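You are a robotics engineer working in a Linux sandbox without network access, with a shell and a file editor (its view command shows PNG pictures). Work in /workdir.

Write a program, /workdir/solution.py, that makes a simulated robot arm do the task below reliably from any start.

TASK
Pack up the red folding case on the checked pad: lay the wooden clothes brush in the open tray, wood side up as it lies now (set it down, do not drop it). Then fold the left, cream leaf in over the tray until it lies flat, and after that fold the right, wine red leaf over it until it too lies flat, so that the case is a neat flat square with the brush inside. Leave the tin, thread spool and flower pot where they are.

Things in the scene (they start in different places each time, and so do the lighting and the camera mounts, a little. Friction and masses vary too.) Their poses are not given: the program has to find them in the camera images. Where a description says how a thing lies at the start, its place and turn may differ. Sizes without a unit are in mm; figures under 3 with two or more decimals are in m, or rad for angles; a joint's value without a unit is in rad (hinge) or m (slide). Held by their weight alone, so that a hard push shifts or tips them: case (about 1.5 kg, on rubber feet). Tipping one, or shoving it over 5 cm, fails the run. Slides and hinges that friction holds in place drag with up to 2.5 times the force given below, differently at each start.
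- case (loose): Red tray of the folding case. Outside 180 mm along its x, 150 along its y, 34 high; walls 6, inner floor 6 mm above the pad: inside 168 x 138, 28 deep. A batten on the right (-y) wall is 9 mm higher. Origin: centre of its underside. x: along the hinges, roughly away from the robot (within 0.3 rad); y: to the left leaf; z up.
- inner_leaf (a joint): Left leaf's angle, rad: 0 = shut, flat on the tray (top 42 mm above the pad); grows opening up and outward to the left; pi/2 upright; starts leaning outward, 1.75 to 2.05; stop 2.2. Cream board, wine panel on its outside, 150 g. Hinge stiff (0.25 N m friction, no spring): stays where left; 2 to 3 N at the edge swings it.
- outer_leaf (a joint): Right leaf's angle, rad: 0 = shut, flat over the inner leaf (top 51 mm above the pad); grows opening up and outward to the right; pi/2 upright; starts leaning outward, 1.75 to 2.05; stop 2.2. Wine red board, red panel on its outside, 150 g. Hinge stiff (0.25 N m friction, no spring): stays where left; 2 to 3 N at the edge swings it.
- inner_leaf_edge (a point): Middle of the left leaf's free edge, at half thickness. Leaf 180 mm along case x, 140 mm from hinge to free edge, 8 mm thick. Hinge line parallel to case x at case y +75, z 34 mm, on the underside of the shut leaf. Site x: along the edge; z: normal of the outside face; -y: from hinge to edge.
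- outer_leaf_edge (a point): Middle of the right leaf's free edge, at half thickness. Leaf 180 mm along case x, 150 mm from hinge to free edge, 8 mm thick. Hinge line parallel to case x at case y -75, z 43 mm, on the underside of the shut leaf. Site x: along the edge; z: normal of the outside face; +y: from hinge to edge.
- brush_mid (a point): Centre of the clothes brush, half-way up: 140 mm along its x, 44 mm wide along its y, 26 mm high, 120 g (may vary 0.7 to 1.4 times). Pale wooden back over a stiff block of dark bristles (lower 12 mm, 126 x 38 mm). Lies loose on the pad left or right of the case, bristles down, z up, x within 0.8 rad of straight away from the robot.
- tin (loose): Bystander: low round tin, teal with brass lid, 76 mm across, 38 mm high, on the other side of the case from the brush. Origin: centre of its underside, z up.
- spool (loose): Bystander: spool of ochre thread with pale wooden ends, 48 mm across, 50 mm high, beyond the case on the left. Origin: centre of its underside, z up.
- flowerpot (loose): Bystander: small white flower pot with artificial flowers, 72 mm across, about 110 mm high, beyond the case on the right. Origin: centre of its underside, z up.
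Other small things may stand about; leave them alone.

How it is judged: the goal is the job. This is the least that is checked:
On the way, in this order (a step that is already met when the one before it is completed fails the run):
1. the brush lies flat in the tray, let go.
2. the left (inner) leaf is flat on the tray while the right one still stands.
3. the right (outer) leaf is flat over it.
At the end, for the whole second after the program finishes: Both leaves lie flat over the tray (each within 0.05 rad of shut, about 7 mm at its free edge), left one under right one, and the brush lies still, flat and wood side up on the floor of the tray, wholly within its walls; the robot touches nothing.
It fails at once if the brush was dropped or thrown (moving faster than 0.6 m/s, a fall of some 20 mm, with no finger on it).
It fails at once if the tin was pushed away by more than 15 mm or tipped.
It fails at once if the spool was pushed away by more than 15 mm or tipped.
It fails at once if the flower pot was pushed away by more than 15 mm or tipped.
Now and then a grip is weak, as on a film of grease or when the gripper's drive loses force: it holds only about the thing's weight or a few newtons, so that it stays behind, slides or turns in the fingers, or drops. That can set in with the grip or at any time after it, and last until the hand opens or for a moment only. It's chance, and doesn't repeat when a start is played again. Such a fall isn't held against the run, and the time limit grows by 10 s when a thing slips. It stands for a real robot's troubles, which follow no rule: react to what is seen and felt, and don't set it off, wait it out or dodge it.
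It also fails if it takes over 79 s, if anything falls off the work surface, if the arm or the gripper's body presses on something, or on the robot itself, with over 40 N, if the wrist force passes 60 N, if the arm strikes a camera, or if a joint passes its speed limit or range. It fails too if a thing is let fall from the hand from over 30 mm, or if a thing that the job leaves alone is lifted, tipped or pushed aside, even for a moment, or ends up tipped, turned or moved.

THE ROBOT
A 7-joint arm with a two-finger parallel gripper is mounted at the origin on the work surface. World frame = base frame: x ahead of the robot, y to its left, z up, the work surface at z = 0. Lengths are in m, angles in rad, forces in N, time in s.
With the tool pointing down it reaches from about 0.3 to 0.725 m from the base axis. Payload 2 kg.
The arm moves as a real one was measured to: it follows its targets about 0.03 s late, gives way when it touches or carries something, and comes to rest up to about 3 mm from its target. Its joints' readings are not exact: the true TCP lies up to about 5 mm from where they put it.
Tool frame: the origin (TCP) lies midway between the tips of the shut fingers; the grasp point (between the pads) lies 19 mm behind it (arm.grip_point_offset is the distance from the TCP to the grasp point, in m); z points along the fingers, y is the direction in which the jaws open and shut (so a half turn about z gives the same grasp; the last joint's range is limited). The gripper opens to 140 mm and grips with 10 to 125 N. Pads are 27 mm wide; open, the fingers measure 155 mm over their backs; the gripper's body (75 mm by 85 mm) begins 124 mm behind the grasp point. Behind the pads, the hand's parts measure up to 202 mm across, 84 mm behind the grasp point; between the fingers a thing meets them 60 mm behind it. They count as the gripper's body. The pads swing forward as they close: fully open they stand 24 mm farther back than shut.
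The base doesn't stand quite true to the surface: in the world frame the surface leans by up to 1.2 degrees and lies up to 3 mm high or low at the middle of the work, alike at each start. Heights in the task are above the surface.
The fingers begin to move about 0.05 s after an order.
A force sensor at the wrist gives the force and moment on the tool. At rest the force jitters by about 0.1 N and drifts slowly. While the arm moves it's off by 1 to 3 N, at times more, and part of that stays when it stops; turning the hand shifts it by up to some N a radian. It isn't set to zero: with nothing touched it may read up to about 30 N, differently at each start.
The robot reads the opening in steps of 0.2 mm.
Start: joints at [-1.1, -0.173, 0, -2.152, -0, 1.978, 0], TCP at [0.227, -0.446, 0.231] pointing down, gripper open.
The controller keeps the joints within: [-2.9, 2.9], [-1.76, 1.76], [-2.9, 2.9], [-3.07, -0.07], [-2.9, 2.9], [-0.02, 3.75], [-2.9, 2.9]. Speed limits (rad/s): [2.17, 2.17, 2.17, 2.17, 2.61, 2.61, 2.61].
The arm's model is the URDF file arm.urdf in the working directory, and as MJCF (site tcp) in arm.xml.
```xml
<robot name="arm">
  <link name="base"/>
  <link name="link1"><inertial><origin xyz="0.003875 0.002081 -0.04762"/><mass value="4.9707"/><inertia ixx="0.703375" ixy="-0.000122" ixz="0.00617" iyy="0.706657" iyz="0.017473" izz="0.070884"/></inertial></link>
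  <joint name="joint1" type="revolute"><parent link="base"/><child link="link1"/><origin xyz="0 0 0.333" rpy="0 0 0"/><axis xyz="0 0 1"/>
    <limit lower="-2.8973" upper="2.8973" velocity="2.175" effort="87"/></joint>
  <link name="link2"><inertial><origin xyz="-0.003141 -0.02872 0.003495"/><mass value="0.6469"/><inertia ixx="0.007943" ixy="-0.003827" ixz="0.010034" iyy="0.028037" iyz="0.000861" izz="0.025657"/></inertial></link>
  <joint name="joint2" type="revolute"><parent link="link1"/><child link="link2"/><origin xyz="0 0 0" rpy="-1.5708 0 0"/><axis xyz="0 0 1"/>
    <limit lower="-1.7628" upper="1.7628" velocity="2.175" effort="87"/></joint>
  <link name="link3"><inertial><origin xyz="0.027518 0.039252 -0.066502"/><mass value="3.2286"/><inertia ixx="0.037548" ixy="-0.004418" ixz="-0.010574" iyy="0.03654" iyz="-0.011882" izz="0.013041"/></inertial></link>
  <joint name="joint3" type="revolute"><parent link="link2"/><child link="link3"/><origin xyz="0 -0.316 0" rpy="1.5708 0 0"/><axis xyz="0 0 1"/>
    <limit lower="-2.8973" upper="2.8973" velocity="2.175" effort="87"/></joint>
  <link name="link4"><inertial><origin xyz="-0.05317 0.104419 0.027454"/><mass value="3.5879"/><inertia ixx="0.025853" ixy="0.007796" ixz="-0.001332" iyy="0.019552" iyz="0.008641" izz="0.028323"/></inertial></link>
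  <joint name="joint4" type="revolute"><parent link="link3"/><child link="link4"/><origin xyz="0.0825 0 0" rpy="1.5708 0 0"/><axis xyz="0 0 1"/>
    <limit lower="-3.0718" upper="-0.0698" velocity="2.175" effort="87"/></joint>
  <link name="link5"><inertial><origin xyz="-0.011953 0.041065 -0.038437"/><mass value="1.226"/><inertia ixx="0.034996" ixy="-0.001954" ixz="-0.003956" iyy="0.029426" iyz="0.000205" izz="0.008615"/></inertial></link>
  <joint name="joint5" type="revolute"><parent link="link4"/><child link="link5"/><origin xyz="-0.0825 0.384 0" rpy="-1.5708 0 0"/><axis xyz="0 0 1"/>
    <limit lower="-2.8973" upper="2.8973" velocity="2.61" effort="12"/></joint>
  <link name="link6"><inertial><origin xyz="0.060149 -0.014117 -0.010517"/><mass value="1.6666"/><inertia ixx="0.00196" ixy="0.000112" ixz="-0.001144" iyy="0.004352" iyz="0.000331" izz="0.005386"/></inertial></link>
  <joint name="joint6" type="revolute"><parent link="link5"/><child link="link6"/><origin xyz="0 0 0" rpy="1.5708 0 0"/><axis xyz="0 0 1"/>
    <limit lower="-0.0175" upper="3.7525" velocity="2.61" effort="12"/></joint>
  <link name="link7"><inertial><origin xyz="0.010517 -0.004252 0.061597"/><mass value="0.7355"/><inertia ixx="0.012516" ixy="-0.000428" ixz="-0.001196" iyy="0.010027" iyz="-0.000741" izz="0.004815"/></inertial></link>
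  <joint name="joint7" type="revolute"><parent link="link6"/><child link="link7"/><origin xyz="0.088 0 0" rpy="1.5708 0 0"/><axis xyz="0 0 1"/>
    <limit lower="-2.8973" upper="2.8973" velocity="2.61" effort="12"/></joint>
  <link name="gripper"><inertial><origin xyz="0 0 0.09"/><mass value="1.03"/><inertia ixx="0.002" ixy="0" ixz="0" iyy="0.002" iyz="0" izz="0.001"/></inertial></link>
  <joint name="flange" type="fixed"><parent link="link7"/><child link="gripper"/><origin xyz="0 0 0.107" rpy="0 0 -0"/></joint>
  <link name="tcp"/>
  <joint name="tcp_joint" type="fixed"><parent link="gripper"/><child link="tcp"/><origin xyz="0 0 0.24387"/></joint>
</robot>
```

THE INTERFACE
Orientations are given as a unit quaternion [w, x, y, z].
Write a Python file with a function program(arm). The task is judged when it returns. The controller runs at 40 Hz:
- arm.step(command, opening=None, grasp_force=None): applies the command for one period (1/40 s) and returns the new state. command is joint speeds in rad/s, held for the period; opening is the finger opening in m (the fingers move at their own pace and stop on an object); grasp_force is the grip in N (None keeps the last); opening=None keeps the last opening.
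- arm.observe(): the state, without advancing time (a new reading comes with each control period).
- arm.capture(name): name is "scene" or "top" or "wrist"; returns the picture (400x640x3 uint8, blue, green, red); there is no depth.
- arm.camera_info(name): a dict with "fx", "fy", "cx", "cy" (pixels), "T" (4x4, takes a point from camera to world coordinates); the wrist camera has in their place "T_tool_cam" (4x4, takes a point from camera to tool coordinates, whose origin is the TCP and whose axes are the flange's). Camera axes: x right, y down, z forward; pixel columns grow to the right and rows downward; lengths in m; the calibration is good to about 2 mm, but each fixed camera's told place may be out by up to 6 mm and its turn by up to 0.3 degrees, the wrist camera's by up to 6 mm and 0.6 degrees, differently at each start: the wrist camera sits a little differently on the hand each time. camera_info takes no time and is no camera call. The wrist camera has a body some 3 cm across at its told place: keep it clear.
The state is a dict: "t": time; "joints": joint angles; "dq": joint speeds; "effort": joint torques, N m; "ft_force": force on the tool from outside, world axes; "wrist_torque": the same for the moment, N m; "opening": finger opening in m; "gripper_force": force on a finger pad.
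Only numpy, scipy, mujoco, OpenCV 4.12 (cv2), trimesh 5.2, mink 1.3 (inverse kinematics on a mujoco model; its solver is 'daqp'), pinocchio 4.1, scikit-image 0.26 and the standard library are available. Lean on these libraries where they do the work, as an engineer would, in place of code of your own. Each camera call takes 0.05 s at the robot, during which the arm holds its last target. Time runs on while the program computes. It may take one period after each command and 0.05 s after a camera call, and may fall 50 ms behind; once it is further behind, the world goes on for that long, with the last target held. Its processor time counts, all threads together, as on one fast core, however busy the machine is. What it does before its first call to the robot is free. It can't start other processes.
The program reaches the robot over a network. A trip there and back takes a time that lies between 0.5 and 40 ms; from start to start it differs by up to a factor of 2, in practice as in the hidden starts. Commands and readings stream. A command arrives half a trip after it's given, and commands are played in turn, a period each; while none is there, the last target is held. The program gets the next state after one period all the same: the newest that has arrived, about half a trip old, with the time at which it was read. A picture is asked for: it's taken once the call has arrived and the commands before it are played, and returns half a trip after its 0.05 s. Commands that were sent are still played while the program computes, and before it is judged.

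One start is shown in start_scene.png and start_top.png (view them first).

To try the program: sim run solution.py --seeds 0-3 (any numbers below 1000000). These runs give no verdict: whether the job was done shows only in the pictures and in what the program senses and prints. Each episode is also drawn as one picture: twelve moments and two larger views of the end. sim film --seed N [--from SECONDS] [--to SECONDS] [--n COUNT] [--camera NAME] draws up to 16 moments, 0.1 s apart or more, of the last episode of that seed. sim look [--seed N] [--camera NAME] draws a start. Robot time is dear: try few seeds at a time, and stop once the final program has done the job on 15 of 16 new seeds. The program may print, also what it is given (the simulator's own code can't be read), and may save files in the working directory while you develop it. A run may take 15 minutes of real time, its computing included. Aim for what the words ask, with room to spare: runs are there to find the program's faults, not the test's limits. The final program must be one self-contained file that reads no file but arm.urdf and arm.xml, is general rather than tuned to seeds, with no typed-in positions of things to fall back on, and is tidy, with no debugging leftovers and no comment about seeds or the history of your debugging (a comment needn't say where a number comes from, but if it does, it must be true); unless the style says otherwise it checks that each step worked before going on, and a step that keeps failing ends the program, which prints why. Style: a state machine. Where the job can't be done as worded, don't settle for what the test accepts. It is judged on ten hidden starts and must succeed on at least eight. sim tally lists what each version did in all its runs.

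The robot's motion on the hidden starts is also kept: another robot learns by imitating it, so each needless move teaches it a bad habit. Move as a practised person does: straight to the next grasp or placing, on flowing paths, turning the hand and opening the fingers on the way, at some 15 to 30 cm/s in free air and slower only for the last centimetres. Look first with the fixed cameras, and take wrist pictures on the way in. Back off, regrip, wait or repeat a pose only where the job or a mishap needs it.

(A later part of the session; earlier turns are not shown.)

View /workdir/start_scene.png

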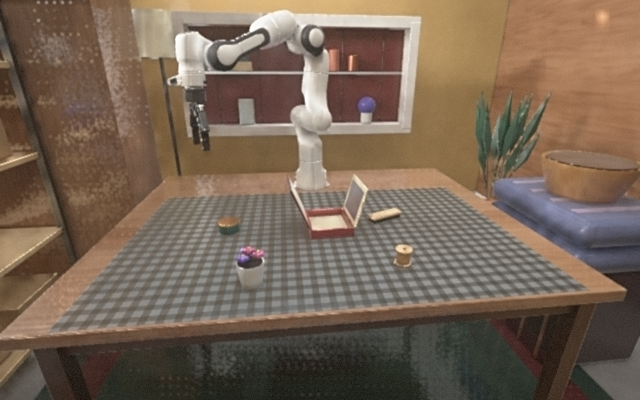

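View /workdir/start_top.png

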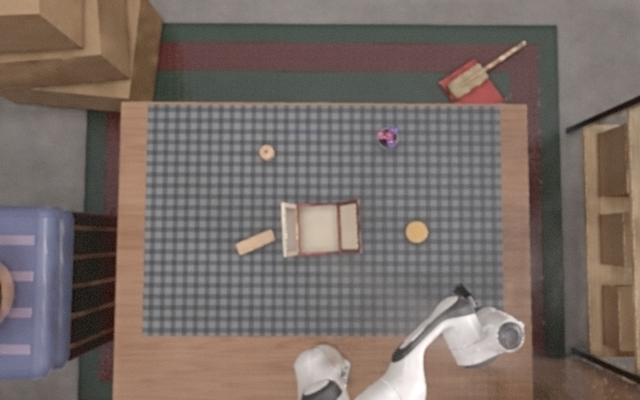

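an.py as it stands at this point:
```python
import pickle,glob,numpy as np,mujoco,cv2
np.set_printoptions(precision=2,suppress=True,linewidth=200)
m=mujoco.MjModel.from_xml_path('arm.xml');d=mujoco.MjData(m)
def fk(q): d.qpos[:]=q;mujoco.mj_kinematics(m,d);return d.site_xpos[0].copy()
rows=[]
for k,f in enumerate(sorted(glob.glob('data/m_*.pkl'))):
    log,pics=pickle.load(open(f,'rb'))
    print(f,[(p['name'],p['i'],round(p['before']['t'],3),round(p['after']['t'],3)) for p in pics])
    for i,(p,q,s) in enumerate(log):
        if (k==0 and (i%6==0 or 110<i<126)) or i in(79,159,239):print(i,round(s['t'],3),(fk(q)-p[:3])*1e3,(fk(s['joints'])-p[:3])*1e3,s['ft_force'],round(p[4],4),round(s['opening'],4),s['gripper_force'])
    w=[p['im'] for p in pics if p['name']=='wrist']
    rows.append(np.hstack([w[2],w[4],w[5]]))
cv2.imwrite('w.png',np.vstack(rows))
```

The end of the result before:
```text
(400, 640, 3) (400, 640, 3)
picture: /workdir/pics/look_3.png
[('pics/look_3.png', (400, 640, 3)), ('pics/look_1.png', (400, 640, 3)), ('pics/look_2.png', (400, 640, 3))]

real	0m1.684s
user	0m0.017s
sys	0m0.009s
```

```bash
cd /workdir; mkdir -p looks; for s in $(seq 100 179); do f=$(sim look --seed $s --camera top | awk '{print $2}'); mv $f looks/t_$s.png; done; ls looks | wc -l
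cat > vis.py <<'E'
import cv2, numpy as np
from scipy.spatial.transform import Rotation

def frame(position=(0, 0, 0), yaw=0.0, pitch=0.0, roll=0.0):
    cy, sy, cp, sp, cr, sr = (f(a) for a in (yaw, pitch, roll) for f in (np.cos, np.sin))
    return np.array([[cy * cp, cy * sp * sr - sy * cr, cy * sp * cr + sy * sr, position[0]],
                     [sy * cp, sy * sp * sr + cy * cr, sy * sp * cr - cy * sr, position[1]],
                     [-sp, cp * sr, cp * cr, position[2]], [0, 0, 0, 1.0]])
def apply(T, p): return np.asarray(p) @ T[:3, :3].T + T[:3, 3]
_CUBE = np.array([[[0,0,0],[0,1,0],[1,1,0],[1,0,0]],[[0,0,0],[0,0,1],[0,1,1],[0,1,0]],[[1,0,0],[1,1,0],[1,1,1],[1,0,1]],
                  [[0,0,0],[1,0,0],[1,0,1],[0,0,1]],[[0,1,0],[0,1,1],[1,1,1],[1,1,0]],[[0,0,1],[1,0,1],[1,1,1],[0,1,1]]])
def box(x,y,z):
    lo,hi=np.array([x,y,z]).T/1000
    return lo+_CUBE*(hi-lo)
def leaf(length,i,o):
    return np.concatenate([box((-90,90),(0,length),(0,8)),box((-90+i[0],90-i[0]),(i[1],length-i[2]),(0,8))[:1],box((-90+o[0],90-o[0]),(o[1],length-o[2]),(0,8))[5:]])
TRAY=np.concatenate([box((-84,84),(-69,69),(6,34))[:5,::-1],box((-90,90),(-75,75),(0,34))[1:5],
   *[box(x,y,(0,34))[5:] for x,y in (((-90,-84),(-75,75)),((84,90),(-75,75)),((-90,90),(69,75)))],box((-90,90),(-75,-69),(34,43))[1:]])
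def case_faces(p):
    T=frame(p[:3],p[3]); 
    e=p[6:]*1000 if len(p)>6 else np.array([14,14,14,14,14,14,12,12,12,14,14,14.])
    A=T@frame((0,.075,.034),np.pi,0,p[4]); B=T@frame((0,-.075,.043),0,0,p[5])
    return np.concatenate([apply(T,TRAY),apply(A,leaf(140,e[0:3],e[3:6])),apply(B,leaf(150,e[6:9],e[9:12]))])
class View:
    def __init__(s,image,info,T):
        s.image=image; s.f=np.array([info['fx'],info['fy']]); s.c=np.array([info['cx'],info['cy']]); s.T=T; s.inv=np.linalg.inv(T)
        s.tint=cv2.transform(image.astype(np.float32),np.float32([[0,-1,1],[-1,.5,.5],[.1,.1,.1]]))
        s.valid=np.ones(image.shape[:2],np.float32)
    def project(s,P):
        q=apply(s.inv,P); return q[...,:2]/q[...,2:]*s.f+s.c
def facing(px):
    a,b=px[:,2]-px[:,0],px[:,3]-px[:,1]
    return np.flatnonzero(a[:,0]*b[:,1]-a[:,1]*b[:,0]<0)
def fit(view,faces,guess,sigma,levels=((4,5),(2,4)),S=3):
    p=np.array(guess,float); sigma=np.array(sigma); free=np.flatnonzero(sigma)
    for shrink,rounds in levels:
        px=view.project(faces(p)).reshape(-1,2)
        lo=np.clip(px.min(0)-6*shrink,0,(600,360)).astype(int); hi=np.clip(px.max(0)+6*shrink,lo+30,(640,400)).astype(int)
        size=(hi-lo)//shrink; hi=lo+size*shrink
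        crop=lambda a:cv2.resize(a[lo[1]:hi[1],lo[0]:hi[0]],size,interpolation=cv2.INTER_AREA)
        seen=cv2.GaussianBlur(crop(view.tint),(0,0),.7).reshape(-1,3); valid=(crop(view.valid)>.99).ravel()
        def labels(p):
            px=(view.project(faces(p))-lo+.5)*(S/shrink)-.5
            L=np.zeros(size[::-1]*S,np.uint8)
            q=np.round(px*16).astype(np.int32)
            for i in facing(px): cv2.fillConvexPoly(L,q[i],int(i)+1,8,4)
            return L
        def paint(L):
            im=cv2.applyColorMap(L,np.clip(colours+100,0,255).round().astype(np.uint8)[:,None])
            return cv2.GaussianBlur(cv2.resize(im,size,interpolation=cv2.INTER_AREA).astype(np.float32),(0,0),1.0 if shrink==1 else .8).reshape(-1,3)-100
        colours=np.zeros((256,3)); w=valid*1.0; err=seen
        base=view.project(faces(p))
        steps=[.7*shrink*1e-3/np.abs(view.project(faces(p+1e-3*np.eye(len(p))[k]))-base).max() for k in free]
        for _ in range(rounds):
            L=labels(p); own=L[S//2::S,S//2::S].ravel()
            err=seen-paint(L)
            colours+=np.stack([np.bincount(own,w*e,256) for e in err.T],1)/(np.bincount(own,w,256)[:,None]+.01)
            model=paint(L); err=seen-model
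            w=valid/(1+(err**2).sum(1)/15**2)
            J=np.stack([((paint(labels(p+h*np.eye(len(p))[k]))-paint(labels(p-h*np.eye(len(p))[k])))/(2*h)).ravel() for k,h in zip(free,steps)])
            Jw=J*np.repeat(w,3)/30**2
            p[free]+=np.linalg.solve(Jw@J.T+np.diag(sigma[free]**-2.),Jw@err.ravel()-(p-guess)[free]/sigma[free]**2)*1.2
    return p,float(np.mean(w[own>0]))
def draw(view,F,k=1,im=None,col=(0,255,0)):
    im=cv2.resize(view.image,None,fx=k,fy=k,interpolation=cv2.INTER_CUBIC) if im is None else im
    px=view.project(F)
    for i in facing(px): cv2.polylines(im,[np.round(((px[i]+.5)*k-.5)*16).astype(np.int32)],True,col,1,cv2.LINE_AA,4)
    return im
def overhead(view,z,res=.004):
    xs=np.arange(.2,.9,res); ys=np.arange(-.56,.56,res)
    X,Y=np.meshgrid(xs,ys,indexing='ij')
    px=view.project(np.dstack([X,Y,X*0+z])).astype(np.float32)
    return xs,ys,cv2.remap(view.tint,px,None,cv2.INTER_LINEAR)
def rect(hx,hy,yaw,n,res=.004):
    g=np.arange(-n,n+1)*res; X,Y=np.meshgrid(g,g,indexing='ij')
    u,v=X*np.cos(yaw)+Y*np.sin(yaw),Y*np.cos(yaw)-X*np.sin(yaw)
    return np.clip(.5-np.maximum(abs(u)-hx,abs(v)-hy)/res,0,1).astype(np.float32)
def find_case(view):
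    xs,ys,t=overhead(view,.034); red=t[...,0]-.5*np.maximum(t[...,1],0)
    best=(-1e9,)
    for yaw in np.arange(-.6,.61,.06):
        rim=rect(.092,.077,yaw,32)-rect(.082,.067,yaw,32); inn=rect(.078,.063,yaw,32)
        s=cv2.filter2D(np.clip(red,0,25),-1,rim/rim.sum()-inn/inn.sum())+.3*cv2.filter2D(np.clip(t[...,1],0,20),-1,inn/inn.sum())
        i,j=np.unravel_index(s.argmax(),s.shape)
        best=max(best,(s[i,j],xs[i],ys[j],yaw))
    return best
E
cat > t1.py <<'E'
from vis import *
import pickle,glob,mujoco,time
np.set_printoptions(precision=4,suppress=True,linewidth=200)
m=mujoco.MjModel.from_xml_path('arm.xml');d=mujoco.MjData(m)
def fk(q):
    d.qpos[:]=q;mujoco.mj_kinematics(m,d);T=np.eye(4);T[:3,3]=d.site_xpos[0];T[:3,:3]=d.site_xmat[0].reshape(3,3);return T
rows=[]
for f in sorted(glob.glob('data/m_*.pkl')):
    log,pics=pickle.load(open(f,'rb'))
    v=View(pics[0]['im'],pics[0]['info'],pics[0]['info']['T'])
    t=time.time();b=find_case(v);t1=time.time()
    p,q=fit(v,case_faces,[b[1],b[2],0,b[3],1.9,1.9],[.02,.02,0,.1,.2,.2],((2,4),(1,6)));print(np.array(b),p,q,t1-t,time.time()-t1)
    top=draw(v,case_faces(p),4);c=(v.project(p[:3])*4).astype(int)
    w=pics[7];v=View(w['im'],w['info'],fk(w['after']['joints'])@w['info']['T_tool_cam']);v.valid[228:,290:]=0;v.valid[285:,140:]=0
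    t1=time.time();p2,q=fit(v,case_faces,p,[.02,.02,.01,.1,.2,.2]);print('  wrist',p2,q,time.time()-t1)
    p3,q=fit(v,case_faces,np.r_[p2,np.ones(12)*.013],[.02,.02,.01,.1,.2,.2]+[.01]*3+[0]*3+[.01]*3+[0]*3,((1,10),));print('  wrist',p3,q)
    rows.append(np.hstack([top[c[1]-300:c[1]+300,c[0]-300:c[0]+300],draw(v,case_faces(p2),1.5)]))
cv2.imwrite('w.png',np.vstack(rows))
E
OMP_NUM_THREADS=1 python t1.py
```

View /workdir/w.png

```text
80
[22.9277  0.568  -0.048   0.3   ] [ 0.5668 -0.0452  0.      0.2735  1.8591  1.8986] 0.8801192045211792 0.10169506072998047 0.0473480224609375
  wrist [ 0.5753 -0.0546  0.012   0.2945  1.8782  1.8377] 0.5955039858818054 0.10312867164611816
  wrist [ 0.5761 -0.0567  0.0055  0.2897  1.9012  1.8609  0.0156  0.0281  0.0264  0.013   0.013   0.013   0.0148  0.0141  0.0133  0.013   0.013   0.013 ] 0.6169931292533875
[18.6452  0.492   0.076  -0.24  ] [ 0.4918  0.0778  0.     -0.247   1.9271  1.9872] 0.9133418202400208 0.10229682922363281 0.046331167221069336
  wrist [ 0.4858  0.0818  0.0019 -0.2414  1.9383  1.9647] 0.8311361074447632 0.08786201477050781
  wrist [ 0.4856  0.0814  0.0028 -0.2375  1.9782  1.9653  0.0144  0.0159  0.0184  0.013   0.013   0.013   0.015   0.012   0.0148  0.013   0.013   0.013 ] 0.8240306973457336
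[20.2    0.448  0.008  0.06 ] [0.4476 0.0124 0.     0.0485 1.8439 1.8978] 0.8929789662361145 0.08981084823608398 0.04208040237426758
  wrist [0.4445 0.0191 0.0052 0.0604 1.7739 1.8751] 0.8920896053314209 0.07088661193847656
  wrist [0.4447 0.0185 0.0062 0.0618 1.776  1.8741 0.0146 0.0158 0.0138 0.013  0.013  0.013  0.0139 0.0135 0.0149 0.013  0.013  0.013 ] 0.887301504611969
```

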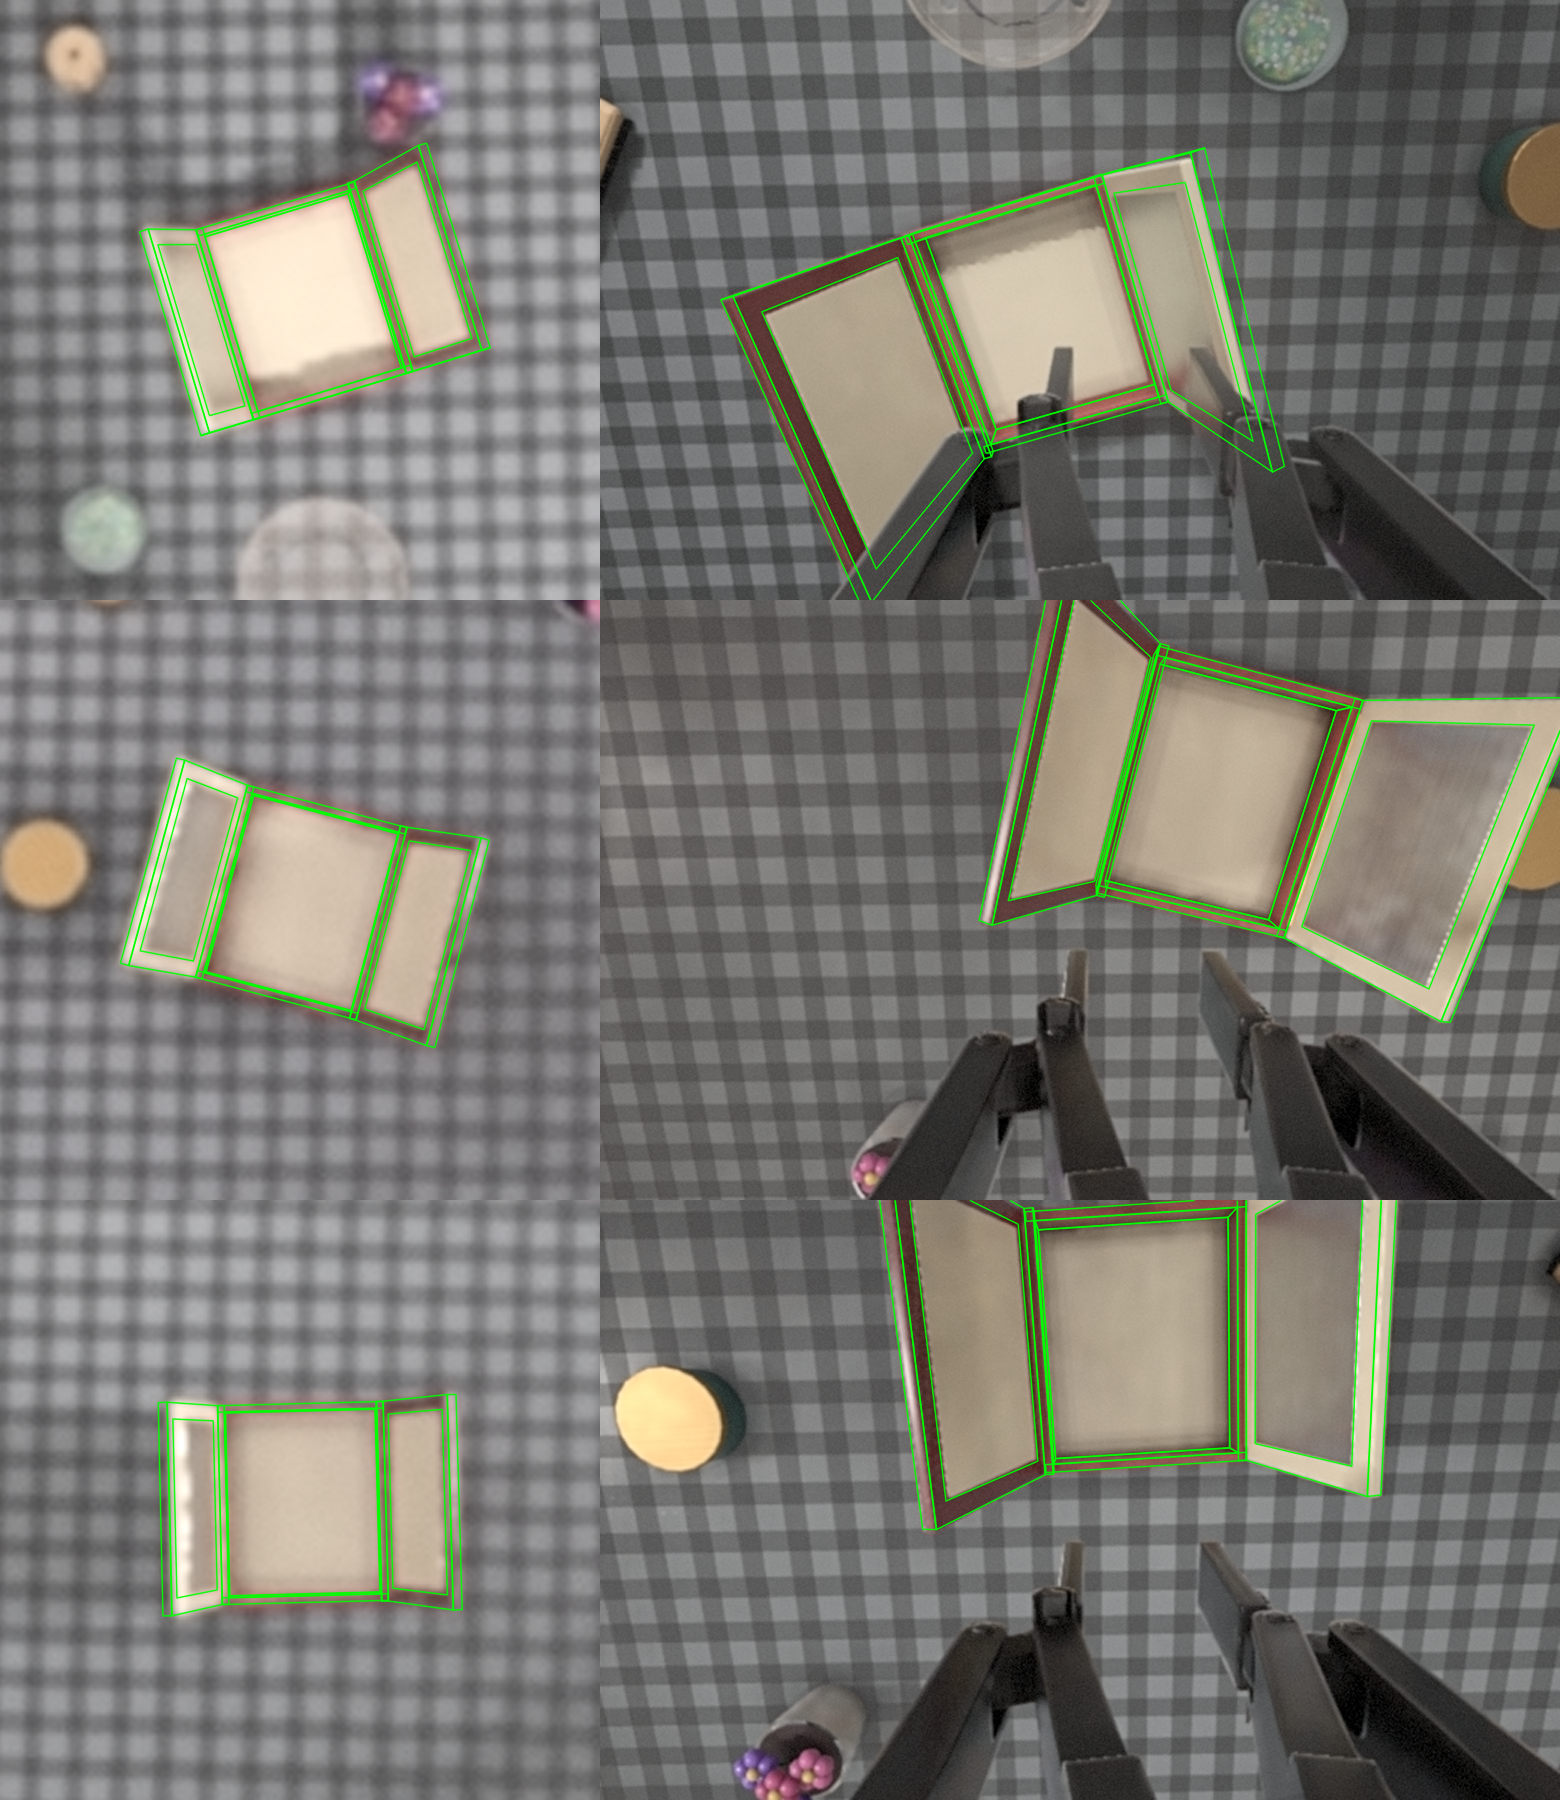

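```bash
cd /workdir; cat >> vis.py <<'E'
def hand_boxes(opening):
    half=opening*500; s=np.clip((half-3.7)/100,-1,1); c=np.sqrt(1-s*s)
    tip=100*c-100
    out=[box((-37.5,37.5),(-42.5,42.5),(-244,-143))]
    for side in (0,np.pi):
        M=frame(yaw=side); a=-np.arcsin(s)
        out.append(apply(M,box((-13.5,13.5),(half,half+7.5),(tip-66,tip))))
        out.append(apply(M,box((-13.5,13.5),(half,half+32),(tip-86,tip-66))))
        out.append(apply(M@frame((0,.0127,-.172),roll=a),box((-19,19),(-6,6),(0,104))))
        out.append(apply(M@frame((0,.0306,-.178),roll=a),box((-13.5,13.5),(0,32),(10,30))))
        out.append(apply(M@frame((0,.0306,-.178),roll=a)@frame((0,.026,.018),roll=.31),box((-13.5,13.5),(-6,7),(0,91))))
    return out
E
cat > t2.py <<'E'
from vis import *
import pickle,glob
log,pics=pickle.load(open('data/m_ce3080.pkl','rb'))
ims=[]
for k in (2,4,7,10):
    w=pics[k];v=View(np.clip(w['im']*2.,0,255).astype(np.uint8),w['info'],w['info']['T_tool_cam'])
    ims.append(draw(v,np.concatenate(hand_boxes(w['after']['opening'])[1:]),2.5)[480:])
cv2.imwrite('w.png',np.vstack(ims))
E
python t2.py
```

View /workdir/w.png

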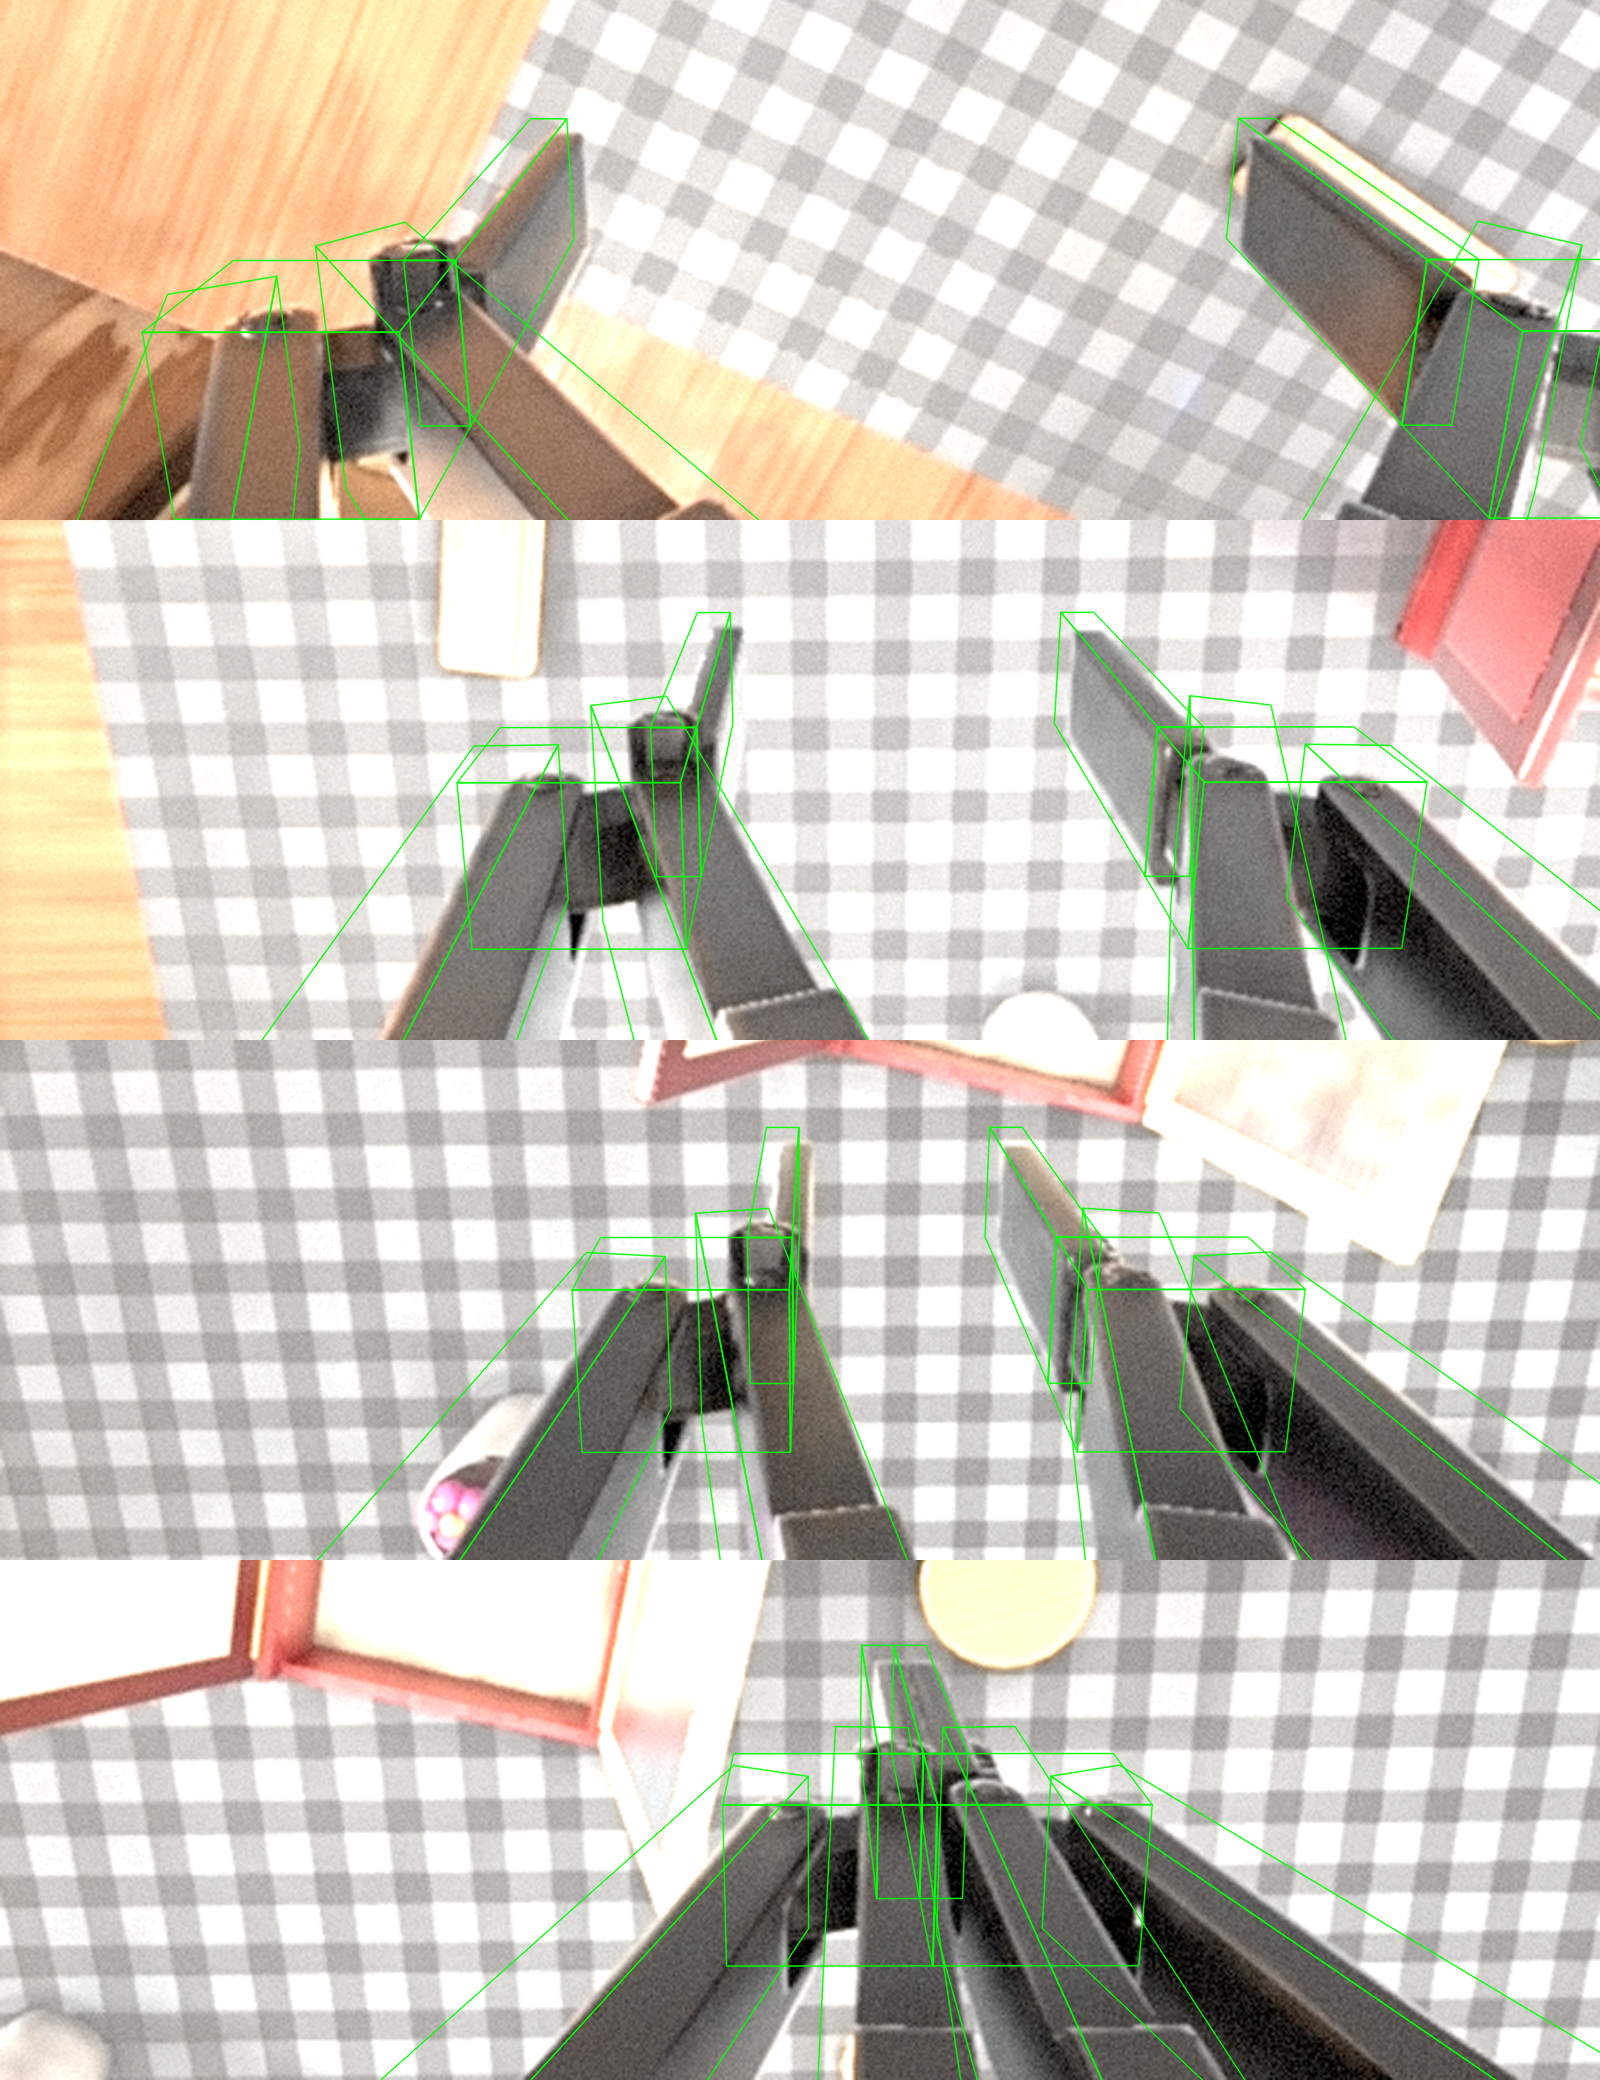

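```bash
cd /workdir; cat >> vis.py <<'E'
def calibrate(view,opening,hw=13.,th=6.3):
    half=opening*500; tip=-24.0
    grad=np.dstack([cv2.Sobel(cv2.GaussianBlur(view.tint[...,2],(0,0),.8),-1,*d)/8 for d in ((1,0),(0,1))])
    pts=[];nrm=[]
    for s in(-1,1):
        a,b,c=np.array([(-hw,s*half,tip),(hw,s*half,tip),(-hw,s*(half+th),tip)])/1000
        for p,q,n in((a,b,16),(a,c,8),(b,b-(0,0,.025),10),(c,c-(0,0,.05),12)):
            pts.append(np.linspace(p,q,n+2)[1:-1]); d=np.diff(view.project([p,q]),axis=0)[0]
            nrm+=[d[::-1]*(1,-1)/np.hypot(*d)]*n
    pts=np.concatenate(pts);nrm=np.array(nrm);best=np.zeros(3)
    for span,n in((.008,21),(.001,9)):
        g=np.linspace(-span,span,n); sh=best+np.stack(np.meshgrid(g,g,g),-1).reshape(-1,3)
        px=view.project(pts-sh[:,None]).astype(np.float32)
        sc=np.sqrt(np.abs((cv2.remap(grad,px,None,cv2.INTER_LINEAR)*nrm).sum(-1))).mean(1)
        best=sh[sc.argmax()]
    return best,sc.max()
E
cat > t3.py <<'E'
from vis import *
import pickle,glob,time
np.set_printoptions(precision=2,suppress=True)
D=[pickle.load(open(f,'rb')) for f in sorted(glob.glob('data/p_*.pkl'))]
V=[View(d['wrist'],d['wrist_info'],d['wrist_info']['T_tool_cam']) for d in D]
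for hw in(12.5,13,13.5):
  for th in(5.5,6.5,7.5):
    r=[calibrate(v,.14,hw,th) for v in V];print(hw,th,np.mean([x[1] for x in r]),np.mean([x[0] for x in r],0)*1e3)
T=[]
for d,v in zip(D,V):
    t=time.time();s,sc=calibrate(v,.14,13.5,6.5);print(s*1e3,sc,time.time()-t)
    B=hand_boxes(.14); im=draw(v,np.concatenate([B[1],B[6]])-s,3)
    T.append(np.hstack([im[645:975,510:780],im[645:975,1380:1650]]))
cv2.imwrite('w.png',np.vstack([np.hstack(T[i:i+3]) for i in range(0,12,3)]))
E
OMP_NUM_THREADS=1 python t3.py
```

View /workdir/w.png

```text
12.5 5.5 1.913952151459151 [0.48 1.58 2.48]
12.5 6.5 1.905512996562022 [0.2  1.61 2.39]
12.5 7.5 1.826175563018993 [-0.24  1.78  1.96]
13 5.5 1.8684355867112605 [0.16 1.53 2.73]
13 6.5 1.8305753558337579 [-0.14  1.69  2.42]
13 7.5 1.726641186557169 [-0.39  1.8   2.09]
13.5 5.5 1.7512622789135142 [-0.17  1.66  2.66]
13.5 6.5 1.7109474034556758 [-0.66  1.8   2.21]
13.5 7.5 1.6358442535570763 [-1.17  1.86  1.9 ]
[-3.2   3.2   2.95] 1.655324070737563 0.06357073783874512
[-0.25  4.    5.35] 1.7422440796627578 0.06320858001708984
[-0.55  0.25  3.7 ] 1.632424686800775 0.06585001945495605
[5.1  3.45 0.05] 1.6715995377278086 0.06288790702819824
[1.1  4.55 4.  ] 1.7902458553497724 0.061925649642944336
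[-4.    4.    1.05] 1.7150848963910377 0.09310507774353027
[-0.25  0.25  3.25] 1.6897739953603708 0.06876587867736816
[ 1.85  1.85 -2.65] 1.816293435272638 0.06329107284545898
[-1.35 -2.4   4.  ] 1.571113832915387 0.06498312950134277
[-3.2  -2.15 -1.6 ] 1.738122299569154 0.061681509017944336
[-3.75  2.95  1.85] 1.640595903208596 0.06559085845947266
[0.55 1.6  4.55] 1.868546248472248 0.06537103652954102
```

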